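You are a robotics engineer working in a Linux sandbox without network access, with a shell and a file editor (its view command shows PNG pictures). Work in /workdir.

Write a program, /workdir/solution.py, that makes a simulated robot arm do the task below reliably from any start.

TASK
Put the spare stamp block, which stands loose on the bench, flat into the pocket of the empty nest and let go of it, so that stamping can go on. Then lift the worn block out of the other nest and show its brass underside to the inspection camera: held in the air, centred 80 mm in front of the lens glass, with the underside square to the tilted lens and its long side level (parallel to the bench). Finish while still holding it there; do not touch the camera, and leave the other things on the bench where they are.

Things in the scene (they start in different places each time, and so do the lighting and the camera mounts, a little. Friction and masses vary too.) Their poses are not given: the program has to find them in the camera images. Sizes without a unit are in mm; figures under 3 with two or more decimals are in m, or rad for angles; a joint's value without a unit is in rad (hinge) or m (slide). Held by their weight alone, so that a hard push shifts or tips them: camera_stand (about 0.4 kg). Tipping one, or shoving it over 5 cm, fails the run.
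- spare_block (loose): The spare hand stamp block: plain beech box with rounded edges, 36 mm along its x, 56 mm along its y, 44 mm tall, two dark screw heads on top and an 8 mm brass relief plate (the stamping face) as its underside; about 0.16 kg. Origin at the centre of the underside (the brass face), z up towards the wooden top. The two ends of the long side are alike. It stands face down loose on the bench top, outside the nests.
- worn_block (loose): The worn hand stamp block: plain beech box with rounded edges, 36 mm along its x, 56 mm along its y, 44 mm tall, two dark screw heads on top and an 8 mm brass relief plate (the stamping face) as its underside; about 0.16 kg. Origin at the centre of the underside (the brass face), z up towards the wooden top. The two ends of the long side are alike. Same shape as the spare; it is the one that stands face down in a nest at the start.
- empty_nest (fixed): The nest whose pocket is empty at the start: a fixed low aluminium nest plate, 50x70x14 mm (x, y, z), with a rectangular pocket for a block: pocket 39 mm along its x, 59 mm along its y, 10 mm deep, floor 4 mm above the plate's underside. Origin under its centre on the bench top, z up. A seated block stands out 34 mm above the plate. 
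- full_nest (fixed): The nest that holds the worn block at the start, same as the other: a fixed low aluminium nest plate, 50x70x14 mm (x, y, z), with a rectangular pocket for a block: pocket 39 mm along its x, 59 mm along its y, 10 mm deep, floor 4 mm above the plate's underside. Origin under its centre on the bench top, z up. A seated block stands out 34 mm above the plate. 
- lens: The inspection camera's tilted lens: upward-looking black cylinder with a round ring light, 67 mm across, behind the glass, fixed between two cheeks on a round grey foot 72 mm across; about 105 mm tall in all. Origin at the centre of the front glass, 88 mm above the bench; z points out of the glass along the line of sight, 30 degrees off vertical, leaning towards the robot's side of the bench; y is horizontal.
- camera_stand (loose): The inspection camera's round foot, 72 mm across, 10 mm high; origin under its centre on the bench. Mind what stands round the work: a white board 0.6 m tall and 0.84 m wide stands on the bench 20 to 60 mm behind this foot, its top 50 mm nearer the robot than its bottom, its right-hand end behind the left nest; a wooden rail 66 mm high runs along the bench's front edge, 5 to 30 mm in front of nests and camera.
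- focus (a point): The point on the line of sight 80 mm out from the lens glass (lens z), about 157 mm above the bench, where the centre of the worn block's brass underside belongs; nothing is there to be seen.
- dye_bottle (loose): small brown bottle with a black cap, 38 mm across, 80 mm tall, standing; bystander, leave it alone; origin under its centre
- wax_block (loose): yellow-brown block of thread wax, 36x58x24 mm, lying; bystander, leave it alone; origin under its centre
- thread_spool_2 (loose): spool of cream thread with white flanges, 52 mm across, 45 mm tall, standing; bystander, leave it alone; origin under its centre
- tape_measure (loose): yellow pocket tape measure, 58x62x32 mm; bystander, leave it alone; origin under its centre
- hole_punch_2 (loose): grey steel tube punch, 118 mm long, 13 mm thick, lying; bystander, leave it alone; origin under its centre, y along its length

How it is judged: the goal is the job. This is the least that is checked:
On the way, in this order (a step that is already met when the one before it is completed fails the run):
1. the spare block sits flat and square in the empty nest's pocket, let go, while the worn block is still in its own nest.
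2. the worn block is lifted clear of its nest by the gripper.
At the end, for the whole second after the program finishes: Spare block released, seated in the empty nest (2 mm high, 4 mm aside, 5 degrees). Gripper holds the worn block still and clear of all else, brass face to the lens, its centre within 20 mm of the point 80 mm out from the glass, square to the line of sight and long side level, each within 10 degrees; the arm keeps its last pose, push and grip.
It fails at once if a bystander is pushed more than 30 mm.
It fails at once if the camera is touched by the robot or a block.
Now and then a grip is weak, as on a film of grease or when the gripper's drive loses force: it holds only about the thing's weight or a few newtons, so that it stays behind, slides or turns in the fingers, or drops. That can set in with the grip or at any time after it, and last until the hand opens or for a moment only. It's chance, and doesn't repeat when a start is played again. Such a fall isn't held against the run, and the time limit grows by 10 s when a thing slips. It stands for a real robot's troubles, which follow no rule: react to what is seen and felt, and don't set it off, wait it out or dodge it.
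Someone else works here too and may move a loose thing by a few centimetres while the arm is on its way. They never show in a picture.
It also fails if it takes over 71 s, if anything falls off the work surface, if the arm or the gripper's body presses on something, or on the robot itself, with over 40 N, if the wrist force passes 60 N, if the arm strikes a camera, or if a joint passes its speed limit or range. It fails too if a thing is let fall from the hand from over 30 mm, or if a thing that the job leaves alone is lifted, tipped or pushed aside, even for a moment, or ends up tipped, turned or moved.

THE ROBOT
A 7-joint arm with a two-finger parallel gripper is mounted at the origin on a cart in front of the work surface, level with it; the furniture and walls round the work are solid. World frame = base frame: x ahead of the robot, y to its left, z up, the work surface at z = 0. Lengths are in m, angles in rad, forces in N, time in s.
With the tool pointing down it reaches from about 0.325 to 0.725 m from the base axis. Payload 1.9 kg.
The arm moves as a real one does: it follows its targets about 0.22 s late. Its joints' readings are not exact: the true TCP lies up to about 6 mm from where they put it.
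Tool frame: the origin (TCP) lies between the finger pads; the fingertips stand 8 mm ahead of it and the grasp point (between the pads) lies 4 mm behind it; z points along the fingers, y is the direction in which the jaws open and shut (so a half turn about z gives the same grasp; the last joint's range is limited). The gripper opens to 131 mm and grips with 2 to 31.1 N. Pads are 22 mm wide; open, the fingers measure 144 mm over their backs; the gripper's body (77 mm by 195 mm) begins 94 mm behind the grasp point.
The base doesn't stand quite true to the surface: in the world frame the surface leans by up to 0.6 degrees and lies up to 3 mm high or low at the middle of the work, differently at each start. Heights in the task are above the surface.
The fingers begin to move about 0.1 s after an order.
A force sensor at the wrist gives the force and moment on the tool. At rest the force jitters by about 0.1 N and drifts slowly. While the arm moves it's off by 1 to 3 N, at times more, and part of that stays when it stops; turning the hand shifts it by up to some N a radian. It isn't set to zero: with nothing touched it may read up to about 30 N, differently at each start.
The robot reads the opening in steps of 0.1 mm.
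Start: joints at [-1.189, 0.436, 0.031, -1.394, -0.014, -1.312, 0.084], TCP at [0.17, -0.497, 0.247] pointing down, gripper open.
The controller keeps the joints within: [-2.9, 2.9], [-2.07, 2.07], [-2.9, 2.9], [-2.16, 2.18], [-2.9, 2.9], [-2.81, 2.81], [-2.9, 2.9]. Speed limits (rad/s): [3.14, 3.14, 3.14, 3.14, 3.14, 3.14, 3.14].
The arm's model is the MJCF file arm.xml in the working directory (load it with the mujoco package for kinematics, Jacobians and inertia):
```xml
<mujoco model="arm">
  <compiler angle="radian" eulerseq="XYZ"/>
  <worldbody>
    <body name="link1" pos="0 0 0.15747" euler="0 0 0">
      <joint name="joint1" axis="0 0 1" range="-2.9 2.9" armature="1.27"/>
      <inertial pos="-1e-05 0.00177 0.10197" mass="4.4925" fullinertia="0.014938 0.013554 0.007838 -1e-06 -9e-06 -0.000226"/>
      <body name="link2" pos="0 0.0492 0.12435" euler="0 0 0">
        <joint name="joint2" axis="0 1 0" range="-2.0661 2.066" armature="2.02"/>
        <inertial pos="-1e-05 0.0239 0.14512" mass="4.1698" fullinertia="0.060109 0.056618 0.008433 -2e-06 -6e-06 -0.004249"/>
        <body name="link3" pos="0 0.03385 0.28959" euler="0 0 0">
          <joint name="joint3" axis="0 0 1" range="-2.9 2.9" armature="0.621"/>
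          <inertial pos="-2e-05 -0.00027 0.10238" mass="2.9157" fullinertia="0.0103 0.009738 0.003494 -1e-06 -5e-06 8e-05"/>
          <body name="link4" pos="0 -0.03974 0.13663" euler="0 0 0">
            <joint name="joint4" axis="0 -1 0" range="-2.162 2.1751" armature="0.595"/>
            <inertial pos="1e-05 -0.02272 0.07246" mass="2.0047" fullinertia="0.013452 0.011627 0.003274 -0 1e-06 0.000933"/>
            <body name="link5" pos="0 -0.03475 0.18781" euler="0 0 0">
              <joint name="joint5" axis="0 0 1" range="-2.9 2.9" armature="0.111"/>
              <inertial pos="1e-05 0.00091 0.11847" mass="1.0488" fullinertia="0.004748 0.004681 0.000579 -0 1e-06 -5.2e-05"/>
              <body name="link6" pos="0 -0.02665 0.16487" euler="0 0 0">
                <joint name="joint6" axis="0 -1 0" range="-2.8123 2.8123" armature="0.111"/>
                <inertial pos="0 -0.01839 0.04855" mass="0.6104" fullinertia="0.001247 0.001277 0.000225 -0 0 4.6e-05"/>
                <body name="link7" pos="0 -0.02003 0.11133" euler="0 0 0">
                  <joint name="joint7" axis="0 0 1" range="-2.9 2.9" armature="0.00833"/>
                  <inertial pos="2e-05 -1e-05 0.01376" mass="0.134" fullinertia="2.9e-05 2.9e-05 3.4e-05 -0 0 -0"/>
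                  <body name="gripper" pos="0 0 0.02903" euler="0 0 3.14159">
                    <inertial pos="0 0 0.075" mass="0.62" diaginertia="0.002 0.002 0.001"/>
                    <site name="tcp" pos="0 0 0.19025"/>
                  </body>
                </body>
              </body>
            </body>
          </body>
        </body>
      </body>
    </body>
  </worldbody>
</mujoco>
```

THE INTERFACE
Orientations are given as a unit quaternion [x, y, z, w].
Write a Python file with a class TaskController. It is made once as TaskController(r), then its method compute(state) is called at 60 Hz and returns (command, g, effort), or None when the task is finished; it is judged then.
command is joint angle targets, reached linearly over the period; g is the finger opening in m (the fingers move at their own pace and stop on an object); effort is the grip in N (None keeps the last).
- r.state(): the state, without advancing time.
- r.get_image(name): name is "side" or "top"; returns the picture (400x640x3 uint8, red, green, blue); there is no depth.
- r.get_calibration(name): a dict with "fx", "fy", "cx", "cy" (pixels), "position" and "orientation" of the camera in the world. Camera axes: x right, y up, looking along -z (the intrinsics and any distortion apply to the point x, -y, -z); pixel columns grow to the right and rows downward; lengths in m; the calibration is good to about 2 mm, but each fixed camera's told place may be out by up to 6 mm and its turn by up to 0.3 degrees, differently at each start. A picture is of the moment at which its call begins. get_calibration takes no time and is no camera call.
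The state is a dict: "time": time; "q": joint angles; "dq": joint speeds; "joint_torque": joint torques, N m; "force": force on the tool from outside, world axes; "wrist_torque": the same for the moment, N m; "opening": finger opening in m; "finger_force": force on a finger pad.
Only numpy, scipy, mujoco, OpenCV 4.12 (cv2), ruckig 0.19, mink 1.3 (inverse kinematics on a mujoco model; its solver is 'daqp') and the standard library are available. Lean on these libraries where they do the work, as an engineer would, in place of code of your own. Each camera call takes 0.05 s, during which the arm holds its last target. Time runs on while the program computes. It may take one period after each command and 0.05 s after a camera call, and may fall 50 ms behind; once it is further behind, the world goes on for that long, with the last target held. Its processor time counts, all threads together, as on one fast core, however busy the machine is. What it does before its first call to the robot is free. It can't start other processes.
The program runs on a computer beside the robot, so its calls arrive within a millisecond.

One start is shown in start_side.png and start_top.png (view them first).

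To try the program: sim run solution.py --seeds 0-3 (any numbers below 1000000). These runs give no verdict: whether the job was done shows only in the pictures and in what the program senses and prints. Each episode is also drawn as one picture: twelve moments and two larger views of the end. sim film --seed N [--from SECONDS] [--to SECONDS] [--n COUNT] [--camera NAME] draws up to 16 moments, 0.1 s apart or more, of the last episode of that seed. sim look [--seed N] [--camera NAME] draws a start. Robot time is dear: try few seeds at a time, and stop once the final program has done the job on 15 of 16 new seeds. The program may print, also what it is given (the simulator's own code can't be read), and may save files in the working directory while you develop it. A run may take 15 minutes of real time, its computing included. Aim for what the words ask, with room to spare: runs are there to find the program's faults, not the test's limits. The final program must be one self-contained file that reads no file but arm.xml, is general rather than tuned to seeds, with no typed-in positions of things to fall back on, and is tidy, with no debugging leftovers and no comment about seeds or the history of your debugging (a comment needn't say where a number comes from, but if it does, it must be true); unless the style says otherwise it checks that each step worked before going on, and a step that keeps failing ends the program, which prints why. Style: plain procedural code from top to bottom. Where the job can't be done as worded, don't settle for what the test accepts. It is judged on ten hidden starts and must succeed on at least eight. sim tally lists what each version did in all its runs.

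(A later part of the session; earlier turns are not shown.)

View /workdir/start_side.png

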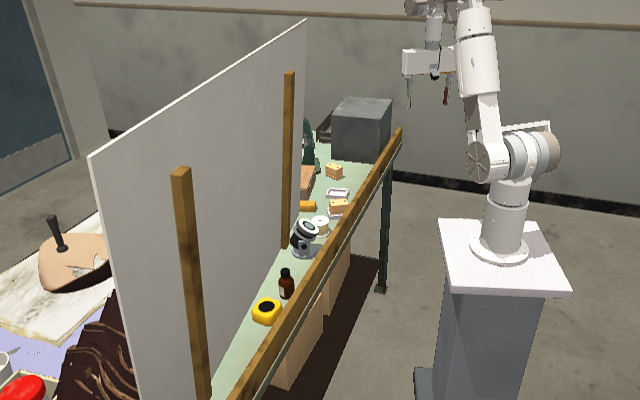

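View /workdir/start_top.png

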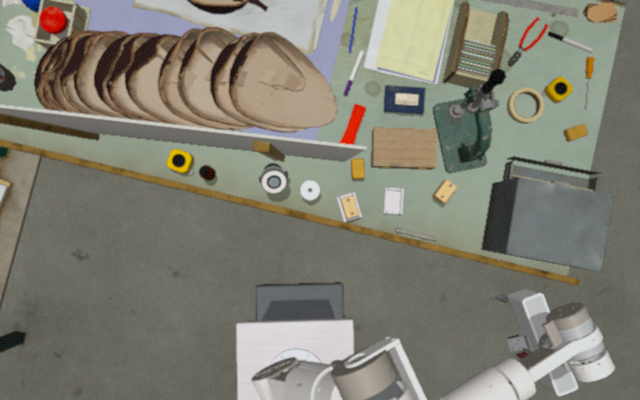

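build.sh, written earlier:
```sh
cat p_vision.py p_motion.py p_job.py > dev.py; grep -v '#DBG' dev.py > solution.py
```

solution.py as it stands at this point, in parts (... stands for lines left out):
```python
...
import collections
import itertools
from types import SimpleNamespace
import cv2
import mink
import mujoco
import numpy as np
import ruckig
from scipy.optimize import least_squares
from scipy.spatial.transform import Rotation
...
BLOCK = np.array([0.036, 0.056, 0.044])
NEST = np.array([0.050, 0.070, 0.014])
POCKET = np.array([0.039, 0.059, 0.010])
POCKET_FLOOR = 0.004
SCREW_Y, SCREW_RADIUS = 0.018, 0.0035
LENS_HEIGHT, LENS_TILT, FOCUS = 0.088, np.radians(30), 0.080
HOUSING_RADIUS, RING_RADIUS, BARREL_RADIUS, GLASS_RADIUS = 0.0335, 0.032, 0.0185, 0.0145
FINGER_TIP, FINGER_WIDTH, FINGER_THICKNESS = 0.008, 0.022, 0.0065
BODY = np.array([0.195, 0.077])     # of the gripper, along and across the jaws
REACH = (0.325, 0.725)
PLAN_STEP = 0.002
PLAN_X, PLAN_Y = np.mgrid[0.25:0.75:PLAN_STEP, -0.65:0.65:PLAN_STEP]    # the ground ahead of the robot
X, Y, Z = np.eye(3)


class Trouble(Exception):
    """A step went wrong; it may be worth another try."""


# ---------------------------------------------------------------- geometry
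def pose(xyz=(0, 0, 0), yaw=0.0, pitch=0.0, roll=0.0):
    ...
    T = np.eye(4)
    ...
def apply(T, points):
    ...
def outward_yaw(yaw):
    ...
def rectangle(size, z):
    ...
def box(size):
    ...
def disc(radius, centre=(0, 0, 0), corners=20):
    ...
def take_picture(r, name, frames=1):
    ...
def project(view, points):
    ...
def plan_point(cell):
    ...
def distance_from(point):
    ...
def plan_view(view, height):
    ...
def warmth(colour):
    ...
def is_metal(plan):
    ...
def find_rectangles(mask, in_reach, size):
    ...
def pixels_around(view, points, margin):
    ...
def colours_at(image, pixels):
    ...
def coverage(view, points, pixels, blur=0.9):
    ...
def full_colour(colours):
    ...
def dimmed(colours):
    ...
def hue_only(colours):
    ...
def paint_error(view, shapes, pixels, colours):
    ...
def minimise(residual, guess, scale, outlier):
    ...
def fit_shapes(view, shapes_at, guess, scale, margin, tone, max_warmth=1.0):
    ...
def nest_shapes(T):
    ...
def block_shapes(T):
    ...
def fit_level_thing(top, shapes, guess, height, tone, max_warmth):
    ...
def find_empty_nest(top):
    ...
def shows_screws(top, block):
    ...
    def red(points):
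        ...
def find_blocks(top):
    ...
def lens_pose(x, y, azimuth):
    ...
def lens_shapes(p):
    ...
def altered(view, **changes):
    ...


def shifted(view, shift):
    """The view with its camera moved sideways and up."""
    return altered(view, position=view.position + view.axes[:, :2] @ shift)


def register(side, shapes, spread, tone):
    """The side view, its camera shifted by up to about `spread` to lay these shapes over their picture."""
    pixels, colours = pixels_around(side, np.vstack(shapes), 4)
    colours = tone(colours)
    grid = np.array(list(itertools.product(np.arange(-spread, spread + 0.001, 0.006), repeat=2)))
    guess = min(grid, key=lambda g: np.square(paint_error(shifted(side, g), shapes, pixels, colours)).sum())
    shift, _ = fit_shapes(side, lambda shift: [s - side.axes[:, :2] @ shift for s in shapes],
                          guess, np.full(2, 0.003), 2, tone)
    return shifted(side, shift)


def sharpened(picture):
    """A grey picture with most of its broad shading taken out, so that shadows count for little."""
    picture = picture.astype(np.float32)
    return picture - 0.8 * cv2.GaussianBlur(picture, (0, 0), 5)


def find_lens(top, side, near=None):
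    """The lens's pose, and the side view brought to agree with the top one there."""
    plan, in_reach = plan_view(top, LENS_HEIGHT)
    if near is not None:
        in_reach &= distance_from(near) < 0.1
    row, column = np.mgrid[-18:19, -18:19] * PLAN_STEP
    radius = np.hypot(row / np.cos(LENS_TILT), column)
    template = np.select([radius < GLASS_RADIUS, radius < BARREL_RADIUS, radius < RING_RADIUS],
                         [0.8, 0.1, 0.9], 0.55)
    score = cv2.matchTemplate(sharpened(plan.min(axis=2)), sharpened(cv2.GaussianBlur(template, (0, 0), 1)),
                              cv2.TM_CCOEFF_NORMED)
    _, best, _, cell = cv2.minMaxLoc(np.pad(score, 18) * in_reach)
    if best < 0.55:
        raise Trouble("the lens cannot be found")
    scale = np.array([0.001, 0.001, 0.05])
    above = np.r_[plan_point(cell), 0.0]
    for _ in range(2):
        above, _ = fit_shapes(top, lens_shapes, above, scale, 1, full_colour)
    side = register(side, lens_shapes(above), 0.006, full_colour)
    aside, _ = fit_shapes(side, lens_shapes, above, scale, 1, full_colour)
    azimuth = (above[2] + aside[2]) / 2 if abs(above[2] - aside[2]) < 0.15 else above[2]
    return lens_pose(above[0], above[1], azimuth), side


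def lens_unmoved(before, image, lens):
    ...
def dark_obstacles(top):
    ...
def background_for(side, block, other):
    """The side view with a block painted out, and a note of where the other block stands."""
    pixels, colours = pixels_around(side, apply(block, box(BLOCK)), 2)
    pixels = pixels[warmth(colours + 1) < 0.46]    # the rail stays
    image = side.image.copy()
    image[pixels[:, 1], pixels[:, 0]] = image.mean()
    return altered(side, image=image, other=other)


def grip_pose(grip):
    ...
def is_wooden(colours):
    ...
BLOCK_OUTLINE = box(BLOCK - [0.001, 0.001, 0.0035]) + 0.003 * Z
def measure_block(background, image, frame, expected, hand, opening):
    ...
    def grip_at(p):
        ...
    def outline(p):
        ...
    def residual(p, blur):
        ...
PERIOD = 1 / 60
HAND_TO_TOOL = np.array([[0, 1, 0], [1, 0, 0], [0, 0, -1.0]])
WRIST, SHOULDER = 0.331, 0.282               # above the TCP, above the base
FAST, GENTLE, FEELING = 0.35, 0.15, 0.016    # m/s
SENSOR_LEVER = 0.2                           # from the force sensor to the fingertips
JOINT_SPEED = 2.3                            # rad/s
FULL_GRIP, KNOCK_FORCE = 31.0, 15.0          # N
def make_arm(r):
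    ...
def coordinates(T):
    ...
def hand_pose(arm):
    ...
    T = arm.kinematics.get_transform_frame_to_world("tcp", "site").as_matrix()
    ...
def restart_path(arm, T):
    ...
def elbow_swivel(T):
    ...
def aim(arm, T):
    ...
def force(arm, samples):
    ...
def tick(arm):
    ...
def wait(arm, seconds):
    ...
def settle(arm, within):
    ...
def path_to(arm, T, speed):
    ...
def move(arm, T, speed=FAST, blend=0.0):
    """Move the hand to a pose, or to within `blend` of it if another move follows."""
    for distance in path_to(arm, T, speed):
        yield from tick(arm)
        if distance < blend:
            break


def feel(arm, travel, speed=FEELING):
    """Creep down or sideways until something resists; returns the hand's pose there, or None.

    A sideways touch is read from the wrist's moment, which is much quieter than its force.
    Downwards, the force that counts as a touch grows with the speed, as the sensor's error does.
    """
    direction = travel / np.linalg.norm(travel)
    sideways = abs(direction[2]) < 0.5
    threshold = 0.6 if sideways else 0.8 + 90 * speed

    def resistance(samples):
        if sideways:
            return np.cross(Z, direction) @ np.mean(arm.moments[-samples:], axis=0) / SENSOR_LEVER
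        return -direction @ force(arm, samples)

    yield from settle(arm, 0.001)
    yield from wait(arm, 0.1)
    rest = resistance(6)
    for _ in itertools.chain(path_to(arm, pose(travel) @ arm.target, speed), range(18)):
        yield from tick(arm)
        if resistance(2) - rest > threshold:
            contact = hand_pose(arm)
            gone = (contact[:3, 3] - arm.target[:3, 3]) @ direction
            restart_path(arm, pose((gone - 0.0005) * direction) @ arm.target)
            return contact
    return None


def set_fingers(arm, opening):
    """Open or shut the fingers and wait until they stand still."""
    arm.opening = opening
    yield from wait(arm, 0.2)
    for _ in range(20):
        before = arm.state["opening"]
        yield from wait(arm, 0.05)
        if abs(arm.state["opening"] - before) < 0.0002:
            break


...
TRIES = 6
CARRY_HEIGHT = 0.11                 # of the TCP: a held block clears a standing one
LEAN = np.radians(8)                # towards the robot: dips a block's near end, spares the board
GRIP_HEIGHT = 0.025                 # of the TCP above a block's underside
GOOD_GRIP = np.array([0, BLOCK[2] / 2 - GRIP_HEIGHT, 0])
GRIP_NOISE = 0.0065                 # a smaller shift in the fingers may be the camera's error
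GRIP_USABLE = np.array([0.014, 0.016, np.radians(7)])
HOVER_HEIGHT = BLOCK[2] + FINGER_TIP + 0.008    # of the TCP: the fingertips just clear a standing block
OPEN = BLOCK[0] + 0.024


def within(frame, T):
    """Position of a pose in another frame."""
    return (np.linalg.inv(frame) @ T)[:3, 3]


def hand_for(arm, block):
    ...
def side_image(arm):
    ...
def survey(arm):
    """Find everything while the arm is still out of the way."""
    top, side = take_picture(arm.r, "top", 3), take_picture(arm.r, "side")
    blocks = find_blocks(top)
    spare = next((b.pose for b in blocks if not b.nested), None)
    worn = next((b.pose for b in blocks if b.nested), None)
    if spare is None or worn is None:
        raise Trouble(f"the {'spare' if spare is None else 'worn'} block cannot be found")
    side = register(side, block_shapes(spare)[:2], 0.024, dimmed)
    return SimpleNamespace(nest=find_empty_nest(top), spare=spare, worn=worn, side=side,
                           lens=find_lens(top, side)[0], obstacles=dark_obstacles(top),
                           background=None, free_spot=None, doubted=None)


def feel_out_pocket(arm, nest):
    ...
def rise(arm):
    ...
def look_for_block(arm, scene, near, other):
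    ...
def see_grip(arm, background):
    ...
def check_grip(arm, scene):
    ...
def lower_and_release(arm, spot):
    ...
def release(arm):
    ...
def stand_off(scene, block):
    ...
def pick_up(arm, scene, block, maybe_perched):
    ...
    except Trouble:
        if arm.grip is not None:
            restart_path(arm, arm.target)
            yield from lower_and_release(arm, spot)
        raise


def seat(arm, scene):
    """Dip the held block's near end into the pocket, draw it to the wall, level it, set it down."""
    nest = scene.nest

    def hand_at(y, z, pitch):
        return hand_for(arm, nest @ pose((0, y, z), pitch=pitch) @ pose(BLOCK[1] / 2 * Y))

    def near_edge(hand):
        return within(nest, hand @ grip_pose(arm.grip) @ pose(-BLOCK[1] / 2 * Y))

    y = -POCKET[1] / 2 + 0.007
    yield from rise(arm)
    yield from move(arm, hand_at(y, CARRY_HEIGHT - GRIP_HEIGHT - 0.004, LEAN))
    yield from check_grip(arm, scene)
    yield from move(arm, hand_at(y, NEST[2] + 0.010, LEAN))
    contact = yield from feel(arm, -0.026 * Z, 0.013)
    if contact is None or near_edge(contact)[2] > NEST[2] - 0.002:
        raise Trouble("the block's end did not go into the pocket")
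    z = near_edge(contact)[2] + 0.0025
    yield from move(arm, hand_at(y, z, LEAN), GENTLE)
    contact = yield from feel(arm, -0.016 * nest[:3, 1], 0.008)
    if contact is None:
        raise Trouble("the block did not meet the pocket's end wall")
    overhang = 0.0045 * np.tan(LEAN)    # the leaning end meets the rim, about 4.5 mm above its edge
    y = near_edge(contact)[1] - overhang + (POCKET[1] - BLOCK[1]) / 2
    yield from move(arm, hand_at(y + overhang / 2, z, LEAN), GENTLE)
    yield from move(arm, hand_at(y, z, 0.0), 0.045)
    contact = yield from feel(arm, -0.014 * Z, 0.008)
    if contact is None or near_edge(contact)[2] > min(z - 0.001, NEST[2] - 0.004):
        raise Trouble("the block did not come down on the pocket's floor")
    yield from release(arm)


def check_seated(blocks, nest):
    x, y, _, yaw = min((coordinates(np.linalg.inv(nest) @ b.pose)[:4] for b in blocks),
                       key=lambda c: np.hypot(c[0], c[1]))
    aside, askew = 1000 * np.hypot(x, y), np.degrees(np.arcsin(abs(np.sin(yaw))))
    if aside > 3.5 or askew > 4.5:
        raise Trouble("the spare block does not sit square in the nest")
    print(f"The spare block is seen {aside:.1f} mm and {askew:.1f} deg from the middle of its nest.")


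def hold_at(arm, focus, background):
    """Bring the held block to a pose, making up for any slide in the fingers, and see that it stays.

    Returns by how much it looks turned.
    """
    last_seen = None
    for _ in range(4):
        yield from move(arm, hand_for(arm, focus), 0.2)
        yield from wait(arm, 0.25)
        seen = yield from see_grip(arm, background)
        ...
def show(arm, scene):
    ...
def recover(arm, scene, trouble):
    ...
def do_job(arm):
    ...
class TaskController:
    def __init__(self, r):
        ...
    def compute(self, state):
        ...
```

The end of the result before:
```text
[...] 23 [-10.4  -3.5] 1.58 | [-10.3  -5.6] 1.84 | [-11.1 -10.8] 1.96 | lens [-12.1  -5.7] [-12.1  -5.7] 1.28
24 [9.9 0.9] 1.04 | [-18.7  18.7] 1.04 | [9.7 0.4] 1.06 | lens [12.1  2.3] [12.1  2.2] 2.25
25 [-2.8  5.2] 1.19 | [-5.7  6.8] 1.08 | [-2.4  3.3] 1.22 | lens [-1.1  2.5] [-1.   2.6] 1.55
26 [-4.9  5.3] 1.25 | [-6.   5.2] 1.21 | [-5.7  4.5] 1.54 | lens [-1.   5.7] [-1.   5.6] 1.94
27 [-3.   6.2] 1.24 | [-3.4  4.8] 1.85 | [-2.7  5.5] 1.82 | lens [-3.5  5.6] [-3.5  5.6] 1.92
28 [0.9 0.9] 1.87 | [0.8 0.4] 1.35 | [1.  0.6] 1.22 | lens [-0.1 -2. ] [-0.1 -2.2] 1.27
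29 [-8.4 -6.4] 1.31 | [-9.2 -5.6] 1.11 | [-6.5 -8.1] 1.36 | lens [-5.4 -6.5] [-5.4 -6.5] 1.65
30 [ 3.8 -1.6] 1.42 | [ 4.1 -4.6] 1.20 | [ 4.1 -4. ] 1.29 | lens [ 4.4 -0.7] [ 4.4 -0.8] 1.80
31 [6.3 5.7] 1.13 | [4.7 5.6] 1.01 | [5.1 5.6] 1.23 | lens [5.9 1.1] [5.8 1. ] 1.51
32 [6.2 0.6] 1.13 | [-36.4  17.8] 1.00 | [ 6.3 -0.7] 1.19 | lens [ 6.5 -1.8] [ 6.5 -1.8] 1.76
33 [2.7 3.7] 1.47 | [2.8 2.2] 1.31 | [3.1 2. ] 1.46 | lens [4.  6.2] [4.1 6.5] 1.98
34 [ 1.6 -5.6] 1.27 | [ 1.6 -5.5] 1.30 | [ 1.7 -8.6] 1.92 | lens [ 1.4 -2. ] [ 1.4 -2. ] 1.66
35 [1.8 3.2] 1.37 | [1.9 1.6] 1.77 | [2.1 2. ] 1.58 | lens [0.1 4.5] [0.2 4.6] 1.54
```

```bash
cd /workdir && python - <<'E'
s=open('rg.py').read()
s=s[:s.index("out=[]")]+'''
def beech(c): return 1.*(is_wooden(c+1)&(warmth(c+1)<0.46))
def coarse(side,blocks,mode):
    hulls=[apply(T,box(BLOCK)) for T in blocks]
    pixels, colours = pixels_around(side, np.vstack(hulls), 14)
    b=beech(colours) if mode==0 else (np.clip(colours[:,0]-colours[:,2],0,80)/80*beech(colours) if mode==1 else np.clip(warmth(colours+1)/.15,0,1)*(warmth(colours+1)<.46))
    grid = np.array(list(itertools.product(np.linspace(-.028, .028, 15), repeat=2)))
    cost=np.array([1-np.corrcoef(np.max([coverage(shifted(side,g),h,pixels) for h in hulls],axis=0),b)[0,1] for g in grid])
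    g=grid[cost.argmin()]; far=np.linalg.norm(grid-g,axis=1)>.012
    return g,cost[far].min()/cost.min()
for i,(top,side) in enumerate(U):
    B=find_blocks(top); sp=[b.pose for b in B if not b.nested][0]; wo=[b.pose for b in B if b.nested][0]
    sh=lambda s:(s.position-side.position)@side.axes[:,:2]*1e3
    pair=sorted([block_shapes(sp)[:2],block_shapes(wo)[:2]],key=lambda s:-np.linalg.norm(s[0][0]-side.position))
    c=register(side,pair[0]+pair[1],0.024,dimmed); o=[]
    for mode in range(3):
        g,m=coarse(side,[sp,wo],mode); o+=[g*1e3-sh(c),'%.2f'%m,'|']
        if mode==0: g0=g
    d=register(shifted(side,g0),pair[0]+pair[1],0.006,dimmed)
    print(i,sh(c),*o,sh(d)-sh(c))
'''
open('rg3.py','w').write(s)
E
python rg3.py
```

```text
0 [-6.1  8.4] [-1.9 -0.4] 1.17 | [-1.9 -0.4] 1.25 | [-1.9 -0.4] 1.12 | [-0.2  0.1]
1 [ 1.  -5.4] [-1.  -2.6] 1.25 | [-1.  -2.6] 1.40 | [-1.  -2.6] 1.14 | [ 0. -0.]
2 [-1.7  0.2] [ 1.7 -4.2] 1.20 | [ 1.7 -4.2] 1.24 | [ 1.7 -4.2] 1.21 | [-0.1 -0. ]
3 [9.4 1.2] [-1.4 -5.2] 1.21 | [-1.4 -5.2] 1.30 | [-1.4 -5.2] 1.22 | [-0.1  0. ]
4 [ 2.5 11.9] [-2.5  0.1] 1.17 | [-2.5  0.1] 1.33 | [-2.5 -3.9] 1.11 | [-0. -0.]
5 [-3.5  1.8] [-0.5 -1.8] 1.13 | [-0.5 -1.8] 1.17 | [-0.5 -1.8] 1.14 | [0.1 0. ]
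6 [1.  3.6] [-1.   0.4] 1.13 | [-1.  -3.6] 1.16 | [-1.  -3.6] 1.08 | [0. 0.]
7 [-0.5  2.4] [ 0.5 -2.4] 1.26 | [ 0.5 -2.4] 1.27 | [ 0.5 -2.4] 1.22 | [0. 0.]
8 [-3.7 -6.7] [-0.3 -1.3] 1.10 | [-0.3 -1.3] 1.22 | [-0.3 -1.3] 1.02 | [ 0.1 -0. ]
9 [0.8 5.3] [-0.8 -1.3] 1.18 | [-0.8 -1.3] 1.26 | [-0.8 -1.3] 1.14 | [ 0. -0.]
10 [-0.6 12.1] [ 0.6 -4.1] 1.37 | [ 0.6 -4.1] 1.39 | [ 0.6 -4.1] 1.33 | [0. 0.]
11 [20.1 -0.5] [-0.1 -3.5] 1.33 | [-0.1 -3.5] 1.48 | [-0.1 -3.5] 1.21 | [0.1 0. ]
12 [-3.3  5.9] [-0.7 -1.9] 1.18 | [-0.7 -1.9] 1.23 | [-0.7 -1.9] 1.14 | [ 0.1 -0. ]
13 [-8.2 -1.5] [ 0.2 -2.5] 1.21 | [ 0.2 -2.5] 1.26 | [ 0.2 -2.5] 1.18 | [ 0.1 -0. ]
14 [ 4.4 -3.7] [-0.4 -4.3] 1.21 | [-0.4 -4.3] 1.18 | [-0.4 -8.3] 1.20 | [-0.1  0. ]
15 [-12.9   0.2] [ 0.9 -0.2] 1.13 | [ 0.9 -0.2] 1.18 | [ 0.9 -0.2] 1.11 | [ 0. -0.]
16 [ 9.2 -2.6] [-1.2 -1.4] 1.27 | [-1.2 -1.4] 1.28 | [-1.2 -1.4] 1.23 | [-0. -0.]
17 [0.5 2.8] [-0.5 -2.8] 1.38 | [-0.5 -2.8] 1.50 | [-0.5 -6.8] 1.24 | [0. 0.]
18 [ 2.  -0.3] [ 2.  -3.7] 1.23 | [ 2.  -3.7] 1.58 | [ 2.  -7.7] 1.10 | [ 0.2 -0.3]
19 [ 7.1 -6.4] [ 0.9 -1.6] 1.14 | [ 0.9 -5.6] 1.24 | [ 0.9 -5.6] 1.15 | [ 0. -0.]
20 [6.5 4.3] [ 1.5 -4.3] 1.12 | [-2.5 -0.3] 1.23 | [ 1.5 -4.3] 1.11 | [ 0. -0.]
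21 [-0.8  3.3] [-3.2 -3.3] 1.16 | [ 0.8 -3.3] 1.29 | [-3.2 -3.3] 1.12 | [-0.1 -0. ]
22 [-12.2   7. ] [ 0.2 -3. ] 1.58 | [ 0.2 -3. ] 1.73 | [ 0.2 -3. ] 1.39 | [-0.  0.]
23 [-10.4  -3.5] [-1.6 -4.5] 1.34 | [-1.6 -4.5] 1.39 | [-1.6 -4.5] 1.28 | [-0.1  0.2]
24 [9.9 0.9] [-1.9 -0.9] 1.14 | [-1.9 -0.9] 1.25 | [-1.9 -0.9] 1.13 | [-0.  0.]
25 [-2.8  5.2] [-1.2 -5.2] 1.17 | [-1.2 -5.2] 1.28 | [-1.2 -5.2] 1.12 | [ 0. -0.]
26 [-4.9  5.3] [ 0.9 -1.3] 1.13 | [ 0.9 -1.3] 1.29 | [-3.1 -1.3] 1.10 | [0.1 0. ]
27 [-3.   6.2] [-1.  -2.2] 1.55 | [-1.  -2.2] 1.52 | [-1.  -2.2] 1.48 | [ 0.  -0.1]
28 [0.9 0.9] [-0.9 -0.9] 1.25 | [-0.9 -0.9] 1.20 | [-0.9 -4.9] 1.36 | [0. 0.]
29 [-8.4 -6.4] [ 0.4 -1.6] 1.20 | [ 0.4 -1.6] 1.31 | [ 0.4 -1.6] 1.13 | [ 0.1 -0. ]
30 [ 3.8 -1.6] [ 0.2 -2.4] 1.22 | [ 0.2 -2.4] 1.27 | [ 0.2 -6.4] 1.22 | [-0.  0.]
31 [6.3 5.7] [-2.3 -1.7] 1.15 | [-2.3 -1.7] 1.21 | [-2.3 -1.7] 1.10 | [-0.  0.]
32 [6.2 0.6] [ 1.8 -4.6] 1.14 | [ 1.8 -4.6] 1.18 | [ 1.8 -4.6] 1.10 | [-0.1 -0. ]
33 [2.7 3.7] [ 1.3 -3.7] 1.28 | [ 1.3 -3.7] 1.38 | [ 1.3 -3.7] 1.22 | [0. 0.]
34 [ 1.6 -5.6] [-1.6 -2.4] 1.43 | [-1.6 -2.4] 1.49 | [-1.6 -2.4] 1.31 | [-0.  0.]
35 [1.8 3.2] [ 2.2 -3.2] 1.37 | [ 2.2 -3.2] 1.49 | [-1.8 -3.2] 1.19 | [ 0. -0.]
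```

```bash
cd /workdir && cp solution.py v20.py && python - <<'E'
s=open('p_vision.py').read()
a=s.index("def register(side"); b=s.index("def sharpened")
s=s[:a]+'''def square_grid(half_width, step):
    return np.array(list(itertools.product(np.arange(-half_width, half_width + step / 2, step), repeat=2)))


def register(side, shapes, tone):
    """The side view, its camera shifted by some millimetres to lay these shapes over their picture."""
    pixels, colours = pixels_around(side, np.vstack(shapes), 4)
    colours = tone(colours)
    guess = min(square_grid(0.008, 0.002),
                key=lambda g: np.square(paint_error(shifted(side, g), shapes, pixels, colours)).sum())
    shift, _ = fit_shapes(side, lambda shift: [s - side.axes[:, :2] @ shift for s in shapes],
                          guess, np.full(2, 0.003), 2, tone)
    return shifted(side, shift)


def register_on_blocks(side, blocks):
    """The side view brought to agree with the top one at the blocks, one of which may hide the other."""
    blocks = sorted(blocks, key=lambda T: -np.linalg.norm(T[:3, 3] - side.position))
    shapes = [shape for T in blocks for shape in block_shapes(T)[:2]]
    pixels, colours = pixels_around(side, np.vstack(shapes), 14)
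    beech = is_wooden(colours + 1) & (warmth(colours + 1) < RAIL_WARMTH)

    def match(shift):
        covered = np.max([coverage(shifted(side, shift), s, pixels) for s in shapes[::2]], axis=0)
        return np.corrcoef(covered, beech)[0, 1]

    return register(shifted(side, max(square_grid(0.028, 0.004), key=match)), shapes, dimmed)


'''+s[b:]
s=s.replace("register(side, lens_shapes(above), 0.006, full_colour)","register(side, lens_shapes(above), full_colour)")
s=s.replace("warmth(colours + 1) < 0.46]    # the rail stays","warmth(colours + 1) < RAIL_WARMTH]")
s=s.replace("X, Y, Z = np.eye(3)\n","RAIL_WARMTH = 0.46    # see warmth(); the blocks stay below it\nX, Y, Z = np.eye(3)\n",1)
open('p_vision.py','w').write(s)

s=open('p_motion.py').read()
a=s.index("def feel(arm"); b=s.index("def set_fingers")
s=s[:a]+'''def creep(arm, T, direction, speed):
    """Move to a pose until something resists in this direction; returns the hand's pose there, or None.

    A sideways touch is read from the wrist's moment, which is much quieter than its force.
    Downwards, the force that counts as a touch grows with the speed, as the sensor's error does.
    """
    sideways = abs(direction[2]) < 0.5
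    threshold = 0.6 if sideways else 0.8 + 90 * speed

    def resistance(samples):
        if sideways:
            return np.cross(Z, direction) @ np.mean(arm.moments[-samples:], axis=0) / SENSOR_LEVER
        return -direction @ force(arm, samples)

    yield from settle(arm, 0.001)
    yield from wait(arm, 0.1)
    rest = resistance(6)
    for _ in itertools.chain(path_to(arm, T, speed), range(18)):
        yield from tick(arm)
        if resistance(2) - rest > threshold:
            contact = hand_pose(arm)
            gone = (contact[:3, 3] - arm.target[:3, 3]) @ direction
            restart_path(arm, pose((gone - 0.0005) * direction) @ arm.target)
            return contact
    return None


def feel(arm, travel, speed=FEELING):
    """Creep straight down or sideways."""
    return (yield from creep(arm, pose(travel) @ arm.target, travel / np.linalg.norm(travel), speed))


'''+s[b:]
open('p_motion.py','w').write(s)

s=open('p_job.py').read()
s=s.replace("register(side, block_shapes(spare)[:2], 0.024, dimmed)","register_on_blocks(side, [spare, worn])")
a=s.index("def seat(arm"); b=s.index("    contact = yield from feel(arm, -0.014 * Z, 0.008)")
s=s[:a]+'''def seat(arm, scene):
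    """Dip the held block's near end into the pocket, draw it to the wall, level it, set it down.

    An end that lands on the rim is tried again a little to either side.
    """
    nest = scene.nest

    def hand_at(x, y, z, pitch, yaw=0.0):
        return hand_for(arm, nest @ pose((x, y, z), yaw, pitch) @ pose(BLOCK[1] / 2 * Y))

    def near_edge(hand):
        return within(nest, hand @ grip_pose(arm.grip) @ pose(-BLOCK[1] / 2 * Y))

    y = -POCKET[1] / 2 + 0.007
    yield from rise(arm)
    yield from move(arm, hand_at(0.0, y, CARRY_HEIGHT - GRIP_HEIGHT - 0.004, LEAN))
    yield from check_grip(arm, scene)
    z = NEST[2] + 0.010
    for x in NUDGES:
        yield from move(arm, hand_at(x, y + abs(x), z, LEAN))
        contact = yield from feel(arm, -(z + 0.002) * Z, 0.013)
        print('%.1f dip'%arm.state['time'],contact is not None and near_edge(contact)*1e3) #DBG
        if contact is None:
            raise Trouble("the block did not come down on the nest")
        z = near_edge(contact)[2] + 0.0025
        if z < NEST[2] + 0.0005:
            break
    else:
        raise Trouble("the block's near end did not go into the pocket")

    yield from move(arm, hand_at(x, y + abs(x), z, LEAN), GENTLE)
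    contact = yield from feel(arm, -0.018 * nest[:3, 1], 0.008)
    print('%.1f wall'%arm.state['time'],contact is not None and near_edge(contact)*1e3) #DBG
    if contact is None:
        raise Trouble("the block did not meet the pocket's end wall")
    overhang = 0.0045 * np.tan(LEAN)    # the leaning end meets the rim, about 4.5 mm above its edge
    wall = near_edge(contact)[1] - overhang
    for far_x in NUDGES:
        y, yaw = wall + (POCKET[1] - BLOCK[1]) / 2 - abs(far_x) / 4, -far_x / BLOCK[1]
        yield from move(arm, hand_at(x, y + overhang / 2, z, LEAN, yaw), GENTLE)
        print('%.1f level'%arm.state['time'],far_x) #DBG
        if (yield from creep(arm, hand_at(x, y, z, 0.0, yaw), -Z, 0.045)) is None:
            break
    else:
        raise Trouble("the block's far end did not go into the pocket")

'''+s[b:]
s=s.replace("OPEN = BLOCK[0] + 0.024\n","OPEN = BLOCK[0] + 0.024\nNUDGES = (0.0, 0.0014, -0.0014, 0.0028, -0.0028)    # the pocket leaves 1.5 mm on each side\n")
open('p_job.py','w').write(s)
E
sh build.sh; awk 'length>112' solution.py; sim run dev.py --seeds 402-403
```

```text
seed 402: ran (36.11 s, 0.97 s of it while the program computed)
  peaks (forces smoothed over 0.04 s; joint_speed as a share of its limit): {'wrist_N': 7.84, 'joint_speed': 0.47}; upsets: ['spare_block was moved 20 mm at 1.5 s']
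  printed:
    nest misfit 0.14
    lens 0.86 [0.51 0.11 0.16] [0.51 0.11 0.12] [9.14 7.07]
    8.7 offset [ 1.39 -2.8  -0.1 ]
    10.7 look [ 462.2 -289.     4.   -98.9] [ 479.8 -390.     0.   -89.4] 0.05 0.04
    shift 0.000
      meas [-0.87  2.37 -0.3 ] 1.00 119
    15.3 F 31.0  meas [-0.6  -1.73 -1.49] 1.00 122
    17.2 F 31.0  meas [ 1.25 -1.07  1.59] 0.93 116
    20.0 dip [ -0.07 -22.7    5.35]
    21.7 wall [  0.15 -29.57   7.99]
    21.9 level 0.0
    24.3 floor [  0.16 -29.23   3.12]
    26.3 look [ 447.  -147.7    4.   -82.3] [ 462.2 -289.     4.   -98.9] 0.16 0.05
    The spare block is seen 1.3 mm and 0.4 deg from the middle of its nest.
    shift 0.000
    30.8 F 30.9  meas [-0.04 -2.07 -0.01] 1.00 157
    31.6 F 30.9  meas [-0.74 -0.74 -0.71] 1.00 159
    lens 0.85 [0.51 0.11 0.16] [0.51 0.11 0.12] [9.12 7.02]
    34.4 F 30.9 across -0.2  meas [ 0.    0.46 -0.04] 0.97 276
    34.7 F 30.9 across -0.3  meas [0.   0.54 0.56] 0.98 276
    34.7 final err [ 0.07 -0.03  0.17] [ 1.03  0.4  -0.81 -2.01  0.53 -0.37  1.32] grip [0. 0. 0.]
    The worn block is seen 0.5 mm and 0.6 deg off its aim.
      lens corr 0.9220393644938926
    Done: the spare block is seated and the worn block is held at the focus.
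    log/r1799223612503.pkl min grip 30.92201828956604
seed 403: stopped at 71.00 s: out of time (71.0 s, 1.42 s of it while the program computed)
  peaks (forces smoothed over 0.04 s; joint_speed as a share of its limit): {'wrist_N': 9.39, 'joint_speed': 0.52}; upsets: ['spare_block was moved 28 mm at 1.9 s']
  printed:
    nest misfit 0.11
    lens 0.87 [0.53 0.11 0.12] [0.53 0.11 0.15] [6.74 8.84]
    8.1 offset [-4.13  6.98 -2.78]
    10.1 look [ 457.  -292.2    4.   -75.4] [ 493.5 -406.5    0.  -129.1] 0.08 0.06
    shift 0.000
      meas [-0.11  0.28  0.42] 0.99 177
    14.9 F 30.9  meas [-1.7  1.4  1.6] 1.00 158
    16.9 F 30.9  meas [-0.03 -0.29 -0.13] 0.95 132
    19.5 dip [ -0.03 -22.43   7.21]
    20.9 wall [  0.39 -26.22   9.91]
    21.0 level 0.0
    22.4 level 0.0014
    23.7 level -0.0014
    25.0 level 0.0028
    26.4 level -0.0028
    27.3 s: the block's far end did not go into the pocket
    33.7 look [ 457.  -292.2    4.   -75.4] [ 492.  -408.5    0.  -130. ] 0.08 0.06
    shift 0.000
      meas [ 1.03 -0.1  -1.55] 0.99 177
    38.5 F 30.9  meas [-3.27  1.93  1.3 ] 1.00 155
    40.5 F 30.9  meas [-0.07 -0.42 -0.04] 0.94 134
    43.1 dip [ -0.04 -22.42   7.2 ]
    44.5 wall [  0.43 -26.24   9.93]
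    44.7 level 0.0
    46.0 level 0.0014
    47.4 level -0.0014
    48.8 level 0.0028
    50.1 level -0.0028
    51.0 s: the block's far end did not go into the pocket
    57.4 look [ 457.  -292.2    4.   -75.4] [ 491.9 -408.5    0.  -130. ] 0.08 0.06
    shift 0.000
      meas [ 0.84 -0.07 -1.67] 0.99 178
    62.2 F 30.9  meas [-3.19  2.15  2.06] 1.00 155
    64.2 F 30.9  meas [-0.09 -0.57 -0.3 ] 0.97 133
    66.8 dip [ -0.05 -22.42   7.2 ]
    68.2 wall [  0.4  -26.21   9.91]
    68.3 level 0.0
    log/r1799223647078.pkl
    69.8 level 0.0014
seed 402 drawn, picture: /workdir/pics/film_109_402.png
seed 403 drawn, picture: /workdir/pics/film_109_403.png
2 run
```

```bash
cd /workdir && cat > tr2.py <<'E'
import pickle,sys
from dev import *
np.set_printoptions(precision=2,suppress=True,linewidth=200)
DB,LOG=pickle.load(open(sys.argv[1],'rb'))
top=altered(DB[0]['top'],image=DB[0]['top'].image.astype(np.float32)); N=find_empty_nest(top); R=N[:3,:3]
L=[l for l in LOG if float(sys.argv[2])<l['time']<float(sys.argv[3])]; arm=make_arm(SimpleNamespace(state=lambda:LOG[0])); arm.offset=np.array(eval(sys.argv[5]))/1e3
F0=np.mean([l['force'] for l in L[:8]],0);M0=np.mean([l['wrist_torque'] for l in L[:8]],0)
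k=int(sys.argv[4])
for i in range(0,len(L)-k,k):
    l=L[i+k//2]; arm.state=l; H=np.linalg.inv(N)@hand_pose(arm); c=coordinates(H); T=np.linalg.inv(N)@l['T']
    print('%.2f'%l['time'],c*[1e3,1e3,1e3,57.3,57.3,57.3],T[:3,3]*1e3,'F',(np.mean([l['force'] for l in L[i:i+k]],0)-F0)@R,'M',(np.mean([l['wrist_torque'] for l in L[i:i+k]],0)-M0)@R*5)
E
python tr2.py log/r1799223647078.pkl 20.05 27.5 5 "[-4.13,6.98,-2.78]"; python tr2.py log/r1799223612503.pkl 20.6 22.2 5 "[1.39,-2.8,-0.1]"; sim film --seed 403 --from 19 --to 22 --n 4
```

```text
nest misfit 0.11
20.09 [-0.14  1.33 37.83 -0.06  7.96  0.02] [-0.    1.75 38.36] F [-0.09 -0.03  0.02] M [-0.    0.    0.01]
20.18 [-0.04  1.44 38.05 -0.05  7.97  0.01] [-0.    1.69 38.36] F [ 0.16 -0.01 -0.02] M [-0.01 -0.01 -0.01]
20.26 [-0.01  1.51 38.16 -0.05  7.98  0.01] [-0.01  1.03 38.36] F [ 0.24 -0.05 -0.02] M [-0.01 -0.02 -0.  ]
20.34 [ 0.05  1.53 38.3  -0.06  7.99  0.  ] [-0.01  0.34 38.36] F [ 0.05 -0.12  0.03] M [ 0.    0.02 -0.01]
20.43 [ 0.37  1.51 38.59 -0.04  8.03 -0.03] [-0.01 -0.34 38.36] F [ 0.14 -0.    0.09] M [ 0.03 -0.03 -0.01]
20.51 [ 0.31  0.79 38.6  -0.02  8.01 -0.02] [-0.01 -1.03 38.36] F [ 0.16  0.25 -0.03] M [-0. -0. -0.]
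20.59 [ 0.27 -0.04 38.49 -0.02  7.99 -0.02] [-0.01 -1.71 38.36] F [0.16 0.02 0.09] M [-0.01  0.   -0.01]
20.68 [ 0.21 -0.7  38.47 -0.03  8.   -0.02] [-0.01 -2.4  38.36] F [0.21 0.08 0.1 ] M [ 0.03 -0.01 -0.02]
20.76 [ 0.18 -1.42 38.45 -0.03  8.   -0.01] [-0.01 -3.09 38.36] F [ 0.38 -0.16 -0.18] M [ 0.03 -0.01 -0.02]
20.84 [ 0.27 -1.85 38.5  -0.04  8.03 -0.03] [-0.01 -3.77 38.36] F [ 0.24  0.2  -0.06] M [ 0.39 -0.11 -0.04]
20.93 [ 0.43 -2.09 38.65 -0.04  8.09 -0.06] [-0.   -1.43 38.36] F [ 0.33  0.81 -0.15] M [ 0.91 -0.28 -0.09]
21.01 [ 0.52 -2.19 38.75 -0.03  8.11 -0.07] [-0.01 -0.78 38.36] F [0.63 0.94 0.02] M [ 0.98 -0.45 -0.1 ]
21.09 [ 0.52 -2.19 38.77 -0.08  8.08 -0.05] [-0.01 -0.78 38.36] F [ 0.71  0.78 -0.03] M [ 0.69 -0.49 -0.09]
21.18 [ 0.26 -1.9  38.72 -0.1   8.04 -0.  ] [-0.01 -0.78 38.36] F [ 0.4   0.56 -0.01] M [ 0.32 -0.23 -0.03]
21.26 [ 0.04 -1.68 38.51 -0.09  8.    0.02] [-0.01 -0.78 38.36] F [0.23 0.35 0.13] M [ 0.17 -0.1  -0.02]
21.34 [-0.05 -1.5  38.38 -0.08  7.98  0.03] [-0.01 -0.77 38.36] F [0.13 0.2  0.14] M [ 0.07 -0.06 -0.02]
21.43 [-0.11 -1.32 38.33 -0.07  7.97  0.03] [-0.01 -0.62 38.2 ] F [0.12 0.08 0.16] M [ 0.03 -0.01 -0.01]
21.51 [-0.02 -1.29 38.32 -0.08  7.88  0.02] [-0.01 -0.26 37.81] F [0.32 0.   0.  ] M [-0.   -0.03 -0.01]
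21.59 [ 0.02 -1.05 38.18 -0.08  7.53  0.02] [-0.01  0.11 37.42] F [ 0.2  -0.15 -0.12] M [-0.01 -0.01  0.  ]
21.68 [-0.03 -0.51 37.87 -0.05  6.96  0.02] [-0.01  0.48 37.03] F [-0.19  0.23 -0.29] M [ 0.08 -0.02  0.01]
21.76 [-0.14 -0.02 37.45 -0.03  6.24  0.03] [-0.    0.85 36.64] F [ 0.23 -0.16 -0.25] M [ 0.15 -0.02  0.01]
21.84 [-0.26  0.42 37.02 -0.01  5.45  0.04] [-0.    1.22 36.24] F [-0.31 -0.43  1.41] M [0.18 0.3  0.1 ]
21.93 [-0.02  0.9  37.32  0.02  4.64  0.02] [-0.    1.58 35.85] F [-0.64 -1.67  5.61] M [-0.06  1.05  0.25]
22.01 [ 0.39  1.6  37.66  0.03  3.86 -0.03] [ 0.02  1.47 37.84] F [-0.65 -2.47  9.22] M [-0.22  1.33  0.32]
22.09 [ 0.67  2.32 38.    0.03  3.34 -0.08] [ 0.17  0.79 37.98] F [-0.32 -1.95  7.83] M [-0.21  0.59  0.19]
22.18 [ 0.68  2.47 38.02 -0.02  3.37 -0.09] [ 0.41 -0.25 38.18] F [ 0.08 -1.59  6.49] M [-0.09  0.17  0.11]
22.26 [ 0.45  2.58 37.65 -0.32  4.34 -0.07] [ 0.57 -0.99 38.33] F [ 0.55 -0.13  3.36] M [ 0.7  -0.46 -0.04]
22.34 [-0.67  0.63 37.07 -0.73  5.53  0.1 ] [ 0.61 -1.14 38.36] F [ 0.05 -0.12  0.33] M [ 0.33 -0.04  0.02]
22.43 [-0.52 -1.16 37.03 -1.1   6.53  0.14] [ 0.61 -1.14 38.36] F [ 0.21 -0.62  0.13] M [-0.06 -0.02 -0.  ]
22.51 [-0.16 -1.   37.58 -1.26  7.26  0.08] [ 0.61 -1.14 38.36] F [-0.15 -0.4  -0.3 ] M [ 0.05  0.01 -0.01]
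22.59 [ 0.22 -0.96 37.93 -1.36  7.64  0.04] [ 0.61 -1.14 38.36] F [ 0.22 -0.43 -0.07] M [-0.02 -0.02 -0.02]
22.68 [ 0.29 -0.97 38.05 -1.4   7.82  0.03] [ 0.61 -1.13 38.35] F [ 0.25 -0.23  0.06] M [-0.05  0.01 -0.01]
22.76 [ 0.38 -0.98 38.15 -1.42  7.91  0.02] [ 0.61 -0.92 38.13] F [ 0.36 -0.1   0.03] M [-0.05  0.01 -0.02]
22.84 [ 0.44 -1.08 38.18 -1.51  7.87  0.02] [ 0.62 -0.55 37.73] F [ 0.39 -0.02  0.14] M [ 0.01  0.04 -0.03]
22.93 [ 0.76 -1.62 38.39 -1.55  7.45  0.01] [ 0.63 -0.18 37.34] F [ 0.28 -0.35  0.21] M [-0.14 -0.03 -0.03]
23.01 [ 0.79 -0.62 38.17 -1.51  6.9   0.  ] [ 0.64  0.19 36.95] F [ 0.14 -0.08 -0.54] M [ 0.12  0.   -0.02]
23.09 [ 0.68 -0.32 37.64 -1.49  6.13  0.02] [ 0.65  0.56 36.56] F [-0.06 -0.1   0.03] M [0.11 0.06 0.02]
23.18 [ 0.42  0.12 37.08 -1.47  5.31  0.04] [ 0.66  0.93 36.17] F [-0.07 -0.74  1.81] M [0.13 0.46 0.11]
23.26 [ 0.52  0.48 37.36 -1.41  4.47  0.03] [ 0.67  1.29 35.77] F [-1.17 -2.1   6.4 ] M [-0.26  1.57  0.32]
23.34 [ 0.68  1.02 37.7  -1.4   3.66  0.01] [ 0.63  1.2  37.88] F [-1.62 -2.64 10.  ] M [-0.66  2.28  0.41]
23.43 [ 0.8   1.87 38.06 -1.35  3.15 -0.02] [ 0.31  0.61 38.  ] F [-0.82 -1.62  8.2 ] M [-0.43  1.58  0.26]
23.51 [ 0.88  2.27 38.1  -1.06  3.21 -0.06] [-0.17 -0.31 38.19] F [-0.03 -1.01  6.25] M [-0.09  0.73  0.12]
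23.59 [ 0.64  2.74 37.76 -0.49  4.19 -0.06] [-0.53 -0.99 38.33] F [ 0.21 -0.14  2.61] M [ 0.67 -0.4  -0.02]
23.68 [-0.87  0.97 37.2   0.2   5.4   0.13] [-0.61 -1.13 38.36] F [-0.64 -0.51  0.46] M [0.21 0.07 0.05]
23.76 [-1.02 -0.6  37.24  0.72  6.47  0.15] [-0.61 -1.13 38.36] F [-0.23 -0.78  0.14] M [-0.03 -0.03  0.03]
23.84 [-0.98 -0.55 37.58  1.09  7.21  0.09] [-0.61 -1.13 38.36] F [ 0.4   0.04 -0.09] M [ 0.08 -0.04  0.02]
23.93 [-0.96 -0.75 37.75  1.28  7.59  0.06] [-0.61 -1.13 38.36] F [ 0.27 -0.16  0.07] M [-0.03 -0.05  0.01]
24.01 [-0.89 -0.79 37.94  1.37  7.79  0.03] [-0.61 -1.13 38.36] F [ 0.26 -0.14 -0.12] M [-0.03 -0.03  0.01]
24.09 [-0.84 -0.83 38.09  1.41  7.9   0.02] [-0.61 -0.98 38.2 ] F [ 0.33 -0.05  0.13] M [-0.02 -0.02  0.  ]
24.18 [-0.75 -0.89 38.15  1.37  7.9   0.01] [-0.62 -0.62 37.81] F [ 0.44 -0.11 -0.08] M [ 0.06 -0.05  0.  ]
24.26 [-0.43 -1.42 38.41  1.31  7.57  0.  ] [-0.63 -0.25 37.42] F [ 0.28 -0.1  -0.02] M [ 0.04 -0.13 -0.01]
24.34 [-0.41 -0.84 38.26  1.34  7.02 -0.  ] [-0.64  0.12 37.03] F [ 0.45 -0.26  0.11] M [ 0.07 -0.05  0.02]
24.43 [-0.59 -0.42 37.74  1.37  6.28  0.02] [-0.65  0.49 36.64] F [ 0.37 -0.55  0.53] M [ 0.12 -0.05  0.01]
24.51 [-0.73  0.03 37.2   1.39  5.48  0.03] [-0.66  0.86 36.24] F [ 0.13 -0.26  0.87] M [0.23 0.01 0.05]
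24.59 [-0.61  0.5  37.31  1.43  4.66  0.02] [-0.67  1.23 35.85] F [-0.6  -1.35  5.02] M [-0.01  0.86  0.24]
24.68 [-0.23  1.23 37.63  1.45  3.87 -0.03] [-0.64  1.24 37.87] F [-0.55 -1.94  9.  ] M [-0.14  1.33  0.31]
24.76 [ 0.1   1.97 38.    1.44  3.26 -0.08] [-0.27  0.69 37.97] F [ 0.   -1.66  7.87] M [-0.19  0.73  0.22]
24.84 [ 0.02  2.02 38.1   1.24  3.14 -0.08] [ 0.42 -0.34 38.15] F [-0.02 -1.78  6.76] M [-0.26  0.58  0.21]
24.93 [-0.12  2.25 37.8   0.57  3.89 -0.06] [ 1.02 -1.23 38.31] F [-0.06 -0.46  3.91] M [0.24 0.34 0.14]
25.01 [-0.44  1.15 37.28 -0.57  5.18  0.02] [ 1.2  -1.5  38.36] F [-0.45  0.03  0.56] M [0.54 0.12 0.04]
25.09 [-0.18 -1.15 37.07 -1.61  6.25  0.09] [ 1.21 -1.51 38.36] F [ 0.23 -0.05 -0.55] M [-0.12  0.03  0.01]
25.18 [ 0.3  -1.18 37.51 -2.22  7.1   0.05] [ 1.21 -1.51 38.36] F [-0.21 -0.29  0.49] M [ 0.05  0.06 -0.01]
25.26 [ 0.75 -1.24 37.89 -2.56  7.55  0.03] [ 1.21 -1.51 38.36] F [-0.01 -0.51  0.29] M [ 0.01  0.14 -0.  ]
25.34 [ 0.79 -1.31 38.01 -2.72  7.77  0.03] [ 1.21 -1.51 38.36] F [-0.01 -0.42  0.31] M [-0.02  0.26  0.  ]
25.43 [ 0.89 -1.35 38.12 -2.8   7.88  0.02] [ 1.21 -1.42 38.26] F [-0.19 -0.08  0.04] M [0.01 0.37 0.03]
25.51 [ 0.93 -1.37 38.18 -2.86  7.91  0.02] [ 1.23 -1.07 37.89] F [-0.27  0.04  0.16] M [0.08 0.47 0.05]
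25.59 [ 1.05 -2.   38.35 -2.97  7.63  0.04] [ 1.25 -0.7  37.5 ] F [-0.89 -0.48  0.56] M [-0.04  0.79  0.1 ]
25.68 [ 1.05 -1.6  38.25 -2.96  7.11  0.04] [ 1.27 -0.33 37.11] F [-0.92 -0.07  0.62] M [-0.1   1.1   0.12]
25.76 [ 0.88 -0.92 37.87 -2.93  6.42  0.06] [ 1.29  0.04 36.72] F [-1.37 -0.15  1.27] M [0.11 1.62 0.23]
25.84 [ 0.55 -0.32 37.39 -2.87  5.63  0.08] [ 1.31  0.41 36.32] F [-2.49 -0.6   1.93] M [0.33 2.32 0.4 ]
25.93 [ 0.35  0.16 37.2  -2.81  4.8   0.1 ] [ 1.33  0.77 35.93] F [-3.5  -1.69  6.04] M [0.25 3.72 0.68]
26.01 [ 0.43  0.49 37.54 -2.77  3.96  0.09] [ 1.23  0.69 37.74] F [-3.79 -2.61 10.49] M [-0.43  4.87  0.84]
26.09 [ 0.57  0.94 37.88 -2.72  3.41  0.07] [ 0.62  0.13 37.89] F [-3.07 -2.57  9.65] M [-0.72  4.23  0.61]
26.18 [ 0.76  1.28 37.95 -2.24  3.45  0.01] [-0.34 -0.72 38.14] F [-2.14 -2.16  7.61] M [-0.45  2.96  0.36]
26.26 [ 0.84  1.89 37.63 -1.11  4.37 -0.04] [-1.06 -1.37 38.32] F [ 0.24 -0.59  2.47] M [0.35 0.54 0.1 ]
26.34 [ 0.14  0.61 37.23  0.27  5.57  0.05] [-1.22 -1.51 38.36] F [ 1.13 -0.54 -0.27] M [ 0.2  -0.02  0.03]
26.43 [-0.41 -0.72 37.37  1.4   6.59  0.08] [-1.22 -1.51 38.36] F [ 0.54 -0.46 -0.28] M [-0.02 -0.04  0.02]
26.51 [-0.38 -0.86 37.68  2.12  7.27  0.01] [-1.22 -1.51 38.36] F [ 0.53 -0.72  0.27] M [ 0.05 -0.11 -0.  ]
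26.59 [-0.68 -1.   37.78  2.51  7.62 -0.  ] [-1.22 -1.51 38.36] F [ 0.32 -0.37  0.31] M [ 0.02 -0.06  0.01]
26.68 [-0.84 -1.07 37.97  2.7   7.82 -0.02] [-1.22 -1.51 38.36] F [ 0.18 -0.2   0.21] M [ 0.1  -0.12  0.  ]
26.76 [-0.91 -1.08 38.15  2.79  7.92 -0.03] [-1.22 -1.46 38.31] F [ 0.6  -0.05 -0.1 ] M [ 0.17 -0.2  -0.02]
26.84 [-0.93 -1.12 38.27  2.81  7.96 -0.04] [-1.24 -1.14 37.97] F [0.5  0.14 0.04] M [ 0.29 -0.23 -0.03]
26.93 [-0.74 -1.43 38.39  2.72  7.79 -0.04] [-1.26 -0.77 37.58] F [0.53 0.46 0.04] M [ 0.64 -0.38 -0.06]
27.01 [-0.63 -1.45 38.54  2.75  7.28 -0.04] [-1.28 -0.41 37.19] F [0.48 0.22 0.19] M [ 0.29 -0.32 -0.02]
27.09 [-1.09 -1.24 37.93  2.78  6.56  0.01] [-1.3  -0.04 36.79] F [ 0.03 -0.13  0.49] M [ 0.2  -0.15  0.01]
27.18 [-1.07 -0.8  37.43  2.79  5.79  0.01] [-1.32  0.33 36.4 ] F [ 0.35  0.36 -0.03] M [ 0.17 -0.44 -0.04]
27.26 [-0.93 -0.23 37.11  2.82  4.98 -0.  ] [-1.34  0.7  36.01] F [ 0.04 -0.26  2.19] M [ 0.16 -0.27  0.02]
27.34 [-0.82  0.23 37.44  2.85  4.15 -0.02] [-1.36  1.   37.89] F [-0.24 -1.56  7.48] M [-0.16  0.59  0.18]
27.43 [-0.49  1.21 37.84  2.87  3.41 -0.08] [-1.36  1.   39.55] F [-0.16 -1.73  9.48] M [-0.1   0.64  0.19]
nest misfit 0.14
20.65 [-0.06  1.63 36.21 -0.02  7.98  0.01] [ 0.03  1.15 36.51] F [ 0.04  0.01 -0.01] M [-0.01 -0.    0.  ]
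20.73 [-0.07  1.64 36.3   0.02  7.99  0.01] [ 0.03  0.47 36.51] F [-0.01  0.08 -0.03] M [ 0.03 -0.   -0.  ]
20.82 [-0.    1.14 36.34 -0.01  7.99  0.02] [ 0.03 -0.2  36.51] F [ 0.48 -0.14 -0.36] M [ 0.01  0.01 -0.01]
20.90 [ 0.24  0.59 36.59 -0.03  8.01 -0.  ] [ 0.02 -0.87 36.51] F [ 0.32 -0.06 -0.23] M [ 0.   -0.03 -0.02]
20.98 [ 0.14  0.   36.77 -0.03  8.02 -0.  ] [ 0.02 -1.55 36.51] F [ 0.01  0.14 -0.15] M [-0.04  0.01 -0.  ]
21.07 [ 0.14 -0.54 36.97 -0.02  8.05 -0.02] [ 0.02 -2.22 36.51] F [0.21 0.38 0.15] M [-0.   -0.01  0.01]
21.15 [-0.01 -1.34 36.8  -0.02  8.02 -0.  ] [ 0.02 -2.89 36.51] F [0.04 0.46 0.07] M [-0.04 -0.01 -0.02]
21.23 [-0.02 -1.93 36.7  -0.01  8.02 -0.  ] [ 0.02 -3.57 36.51] F [0.06 0.24 0.16] M [-0.02 -0.02 -0.01]
21.32 [-0.03 -2.56 36.63 -0.01  8.01 -0.  ] [ 0.02 -4.24 36.51] F [-0.38  0.24  0.27] M [-0.03 -0.04 -0.02]
21.40 [-0.03 -3.25 36.57 -0.01  8.    0.  ] [ 0.02 -4.91 36.51] F [-0.1   0.14  0.1 ] M [-0.03 -0.03 -0.01]
21.48 [-0.03 -3.9  36.54 -0.01  8.    0.  ] [ 0.02 -5.59 36.51] F [-0.03 -0.01  0.09] M [ 0.   -0.04 -0.  ]
21.57 [-0.01 -4.57 36.52 -0.01  8.    0.  ] [ 0.02 -6.26 36.51] F [ 0.1   0.3  -0.12] M [-0.   -0.02 -0.01]
21.65 [ 0.01 -5.17 36.53 -0.02  8.01 -0.  ] [ 0.02 -6.93 36.51] F [-0.02  0.28 -0.17] M [ 0.16 -0.06 -0.04]
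21.73 [ 0.16 -5.38 36.67 -0.01  8.07 -0.03] [ 0.02 -7.61 36.51] F [ 0.38  0.61 -0.05] M [ 0.64 -0.19 -0.08]
21.82 [ 0.29 -5.54 36.8  -0.02  8.11 -0.06] [ 0.02 -4.34 36.51] F [ 0.39  0.91 -0.16] M [ 1.   -0.35 -0.11]
21.90 [ 0.31 -5.5  36.6  -0.02  8.03 -0.05] [ 0.02 -4.16 36.51] F [0.41 0.56 0.25] M [ 0.6  -0.33 -0.08]
21.98 [-0.15 -5.17 36.04  0.    7.94  0.02] [ 0.02 -4.16 36.51] F [-0.06  0.3  -0.01] M [ 0.21 -0.11 -0.04]
22.07 [-0.22 -4.76 36.03  0.    7.93  0.04] [ 0.02 -4.16 36.51] F [ 0.14  0.15 -0.02] M [ 0.03 -0.01 -0.  ]
picture: /workdir/pics/part_2_403.png
```

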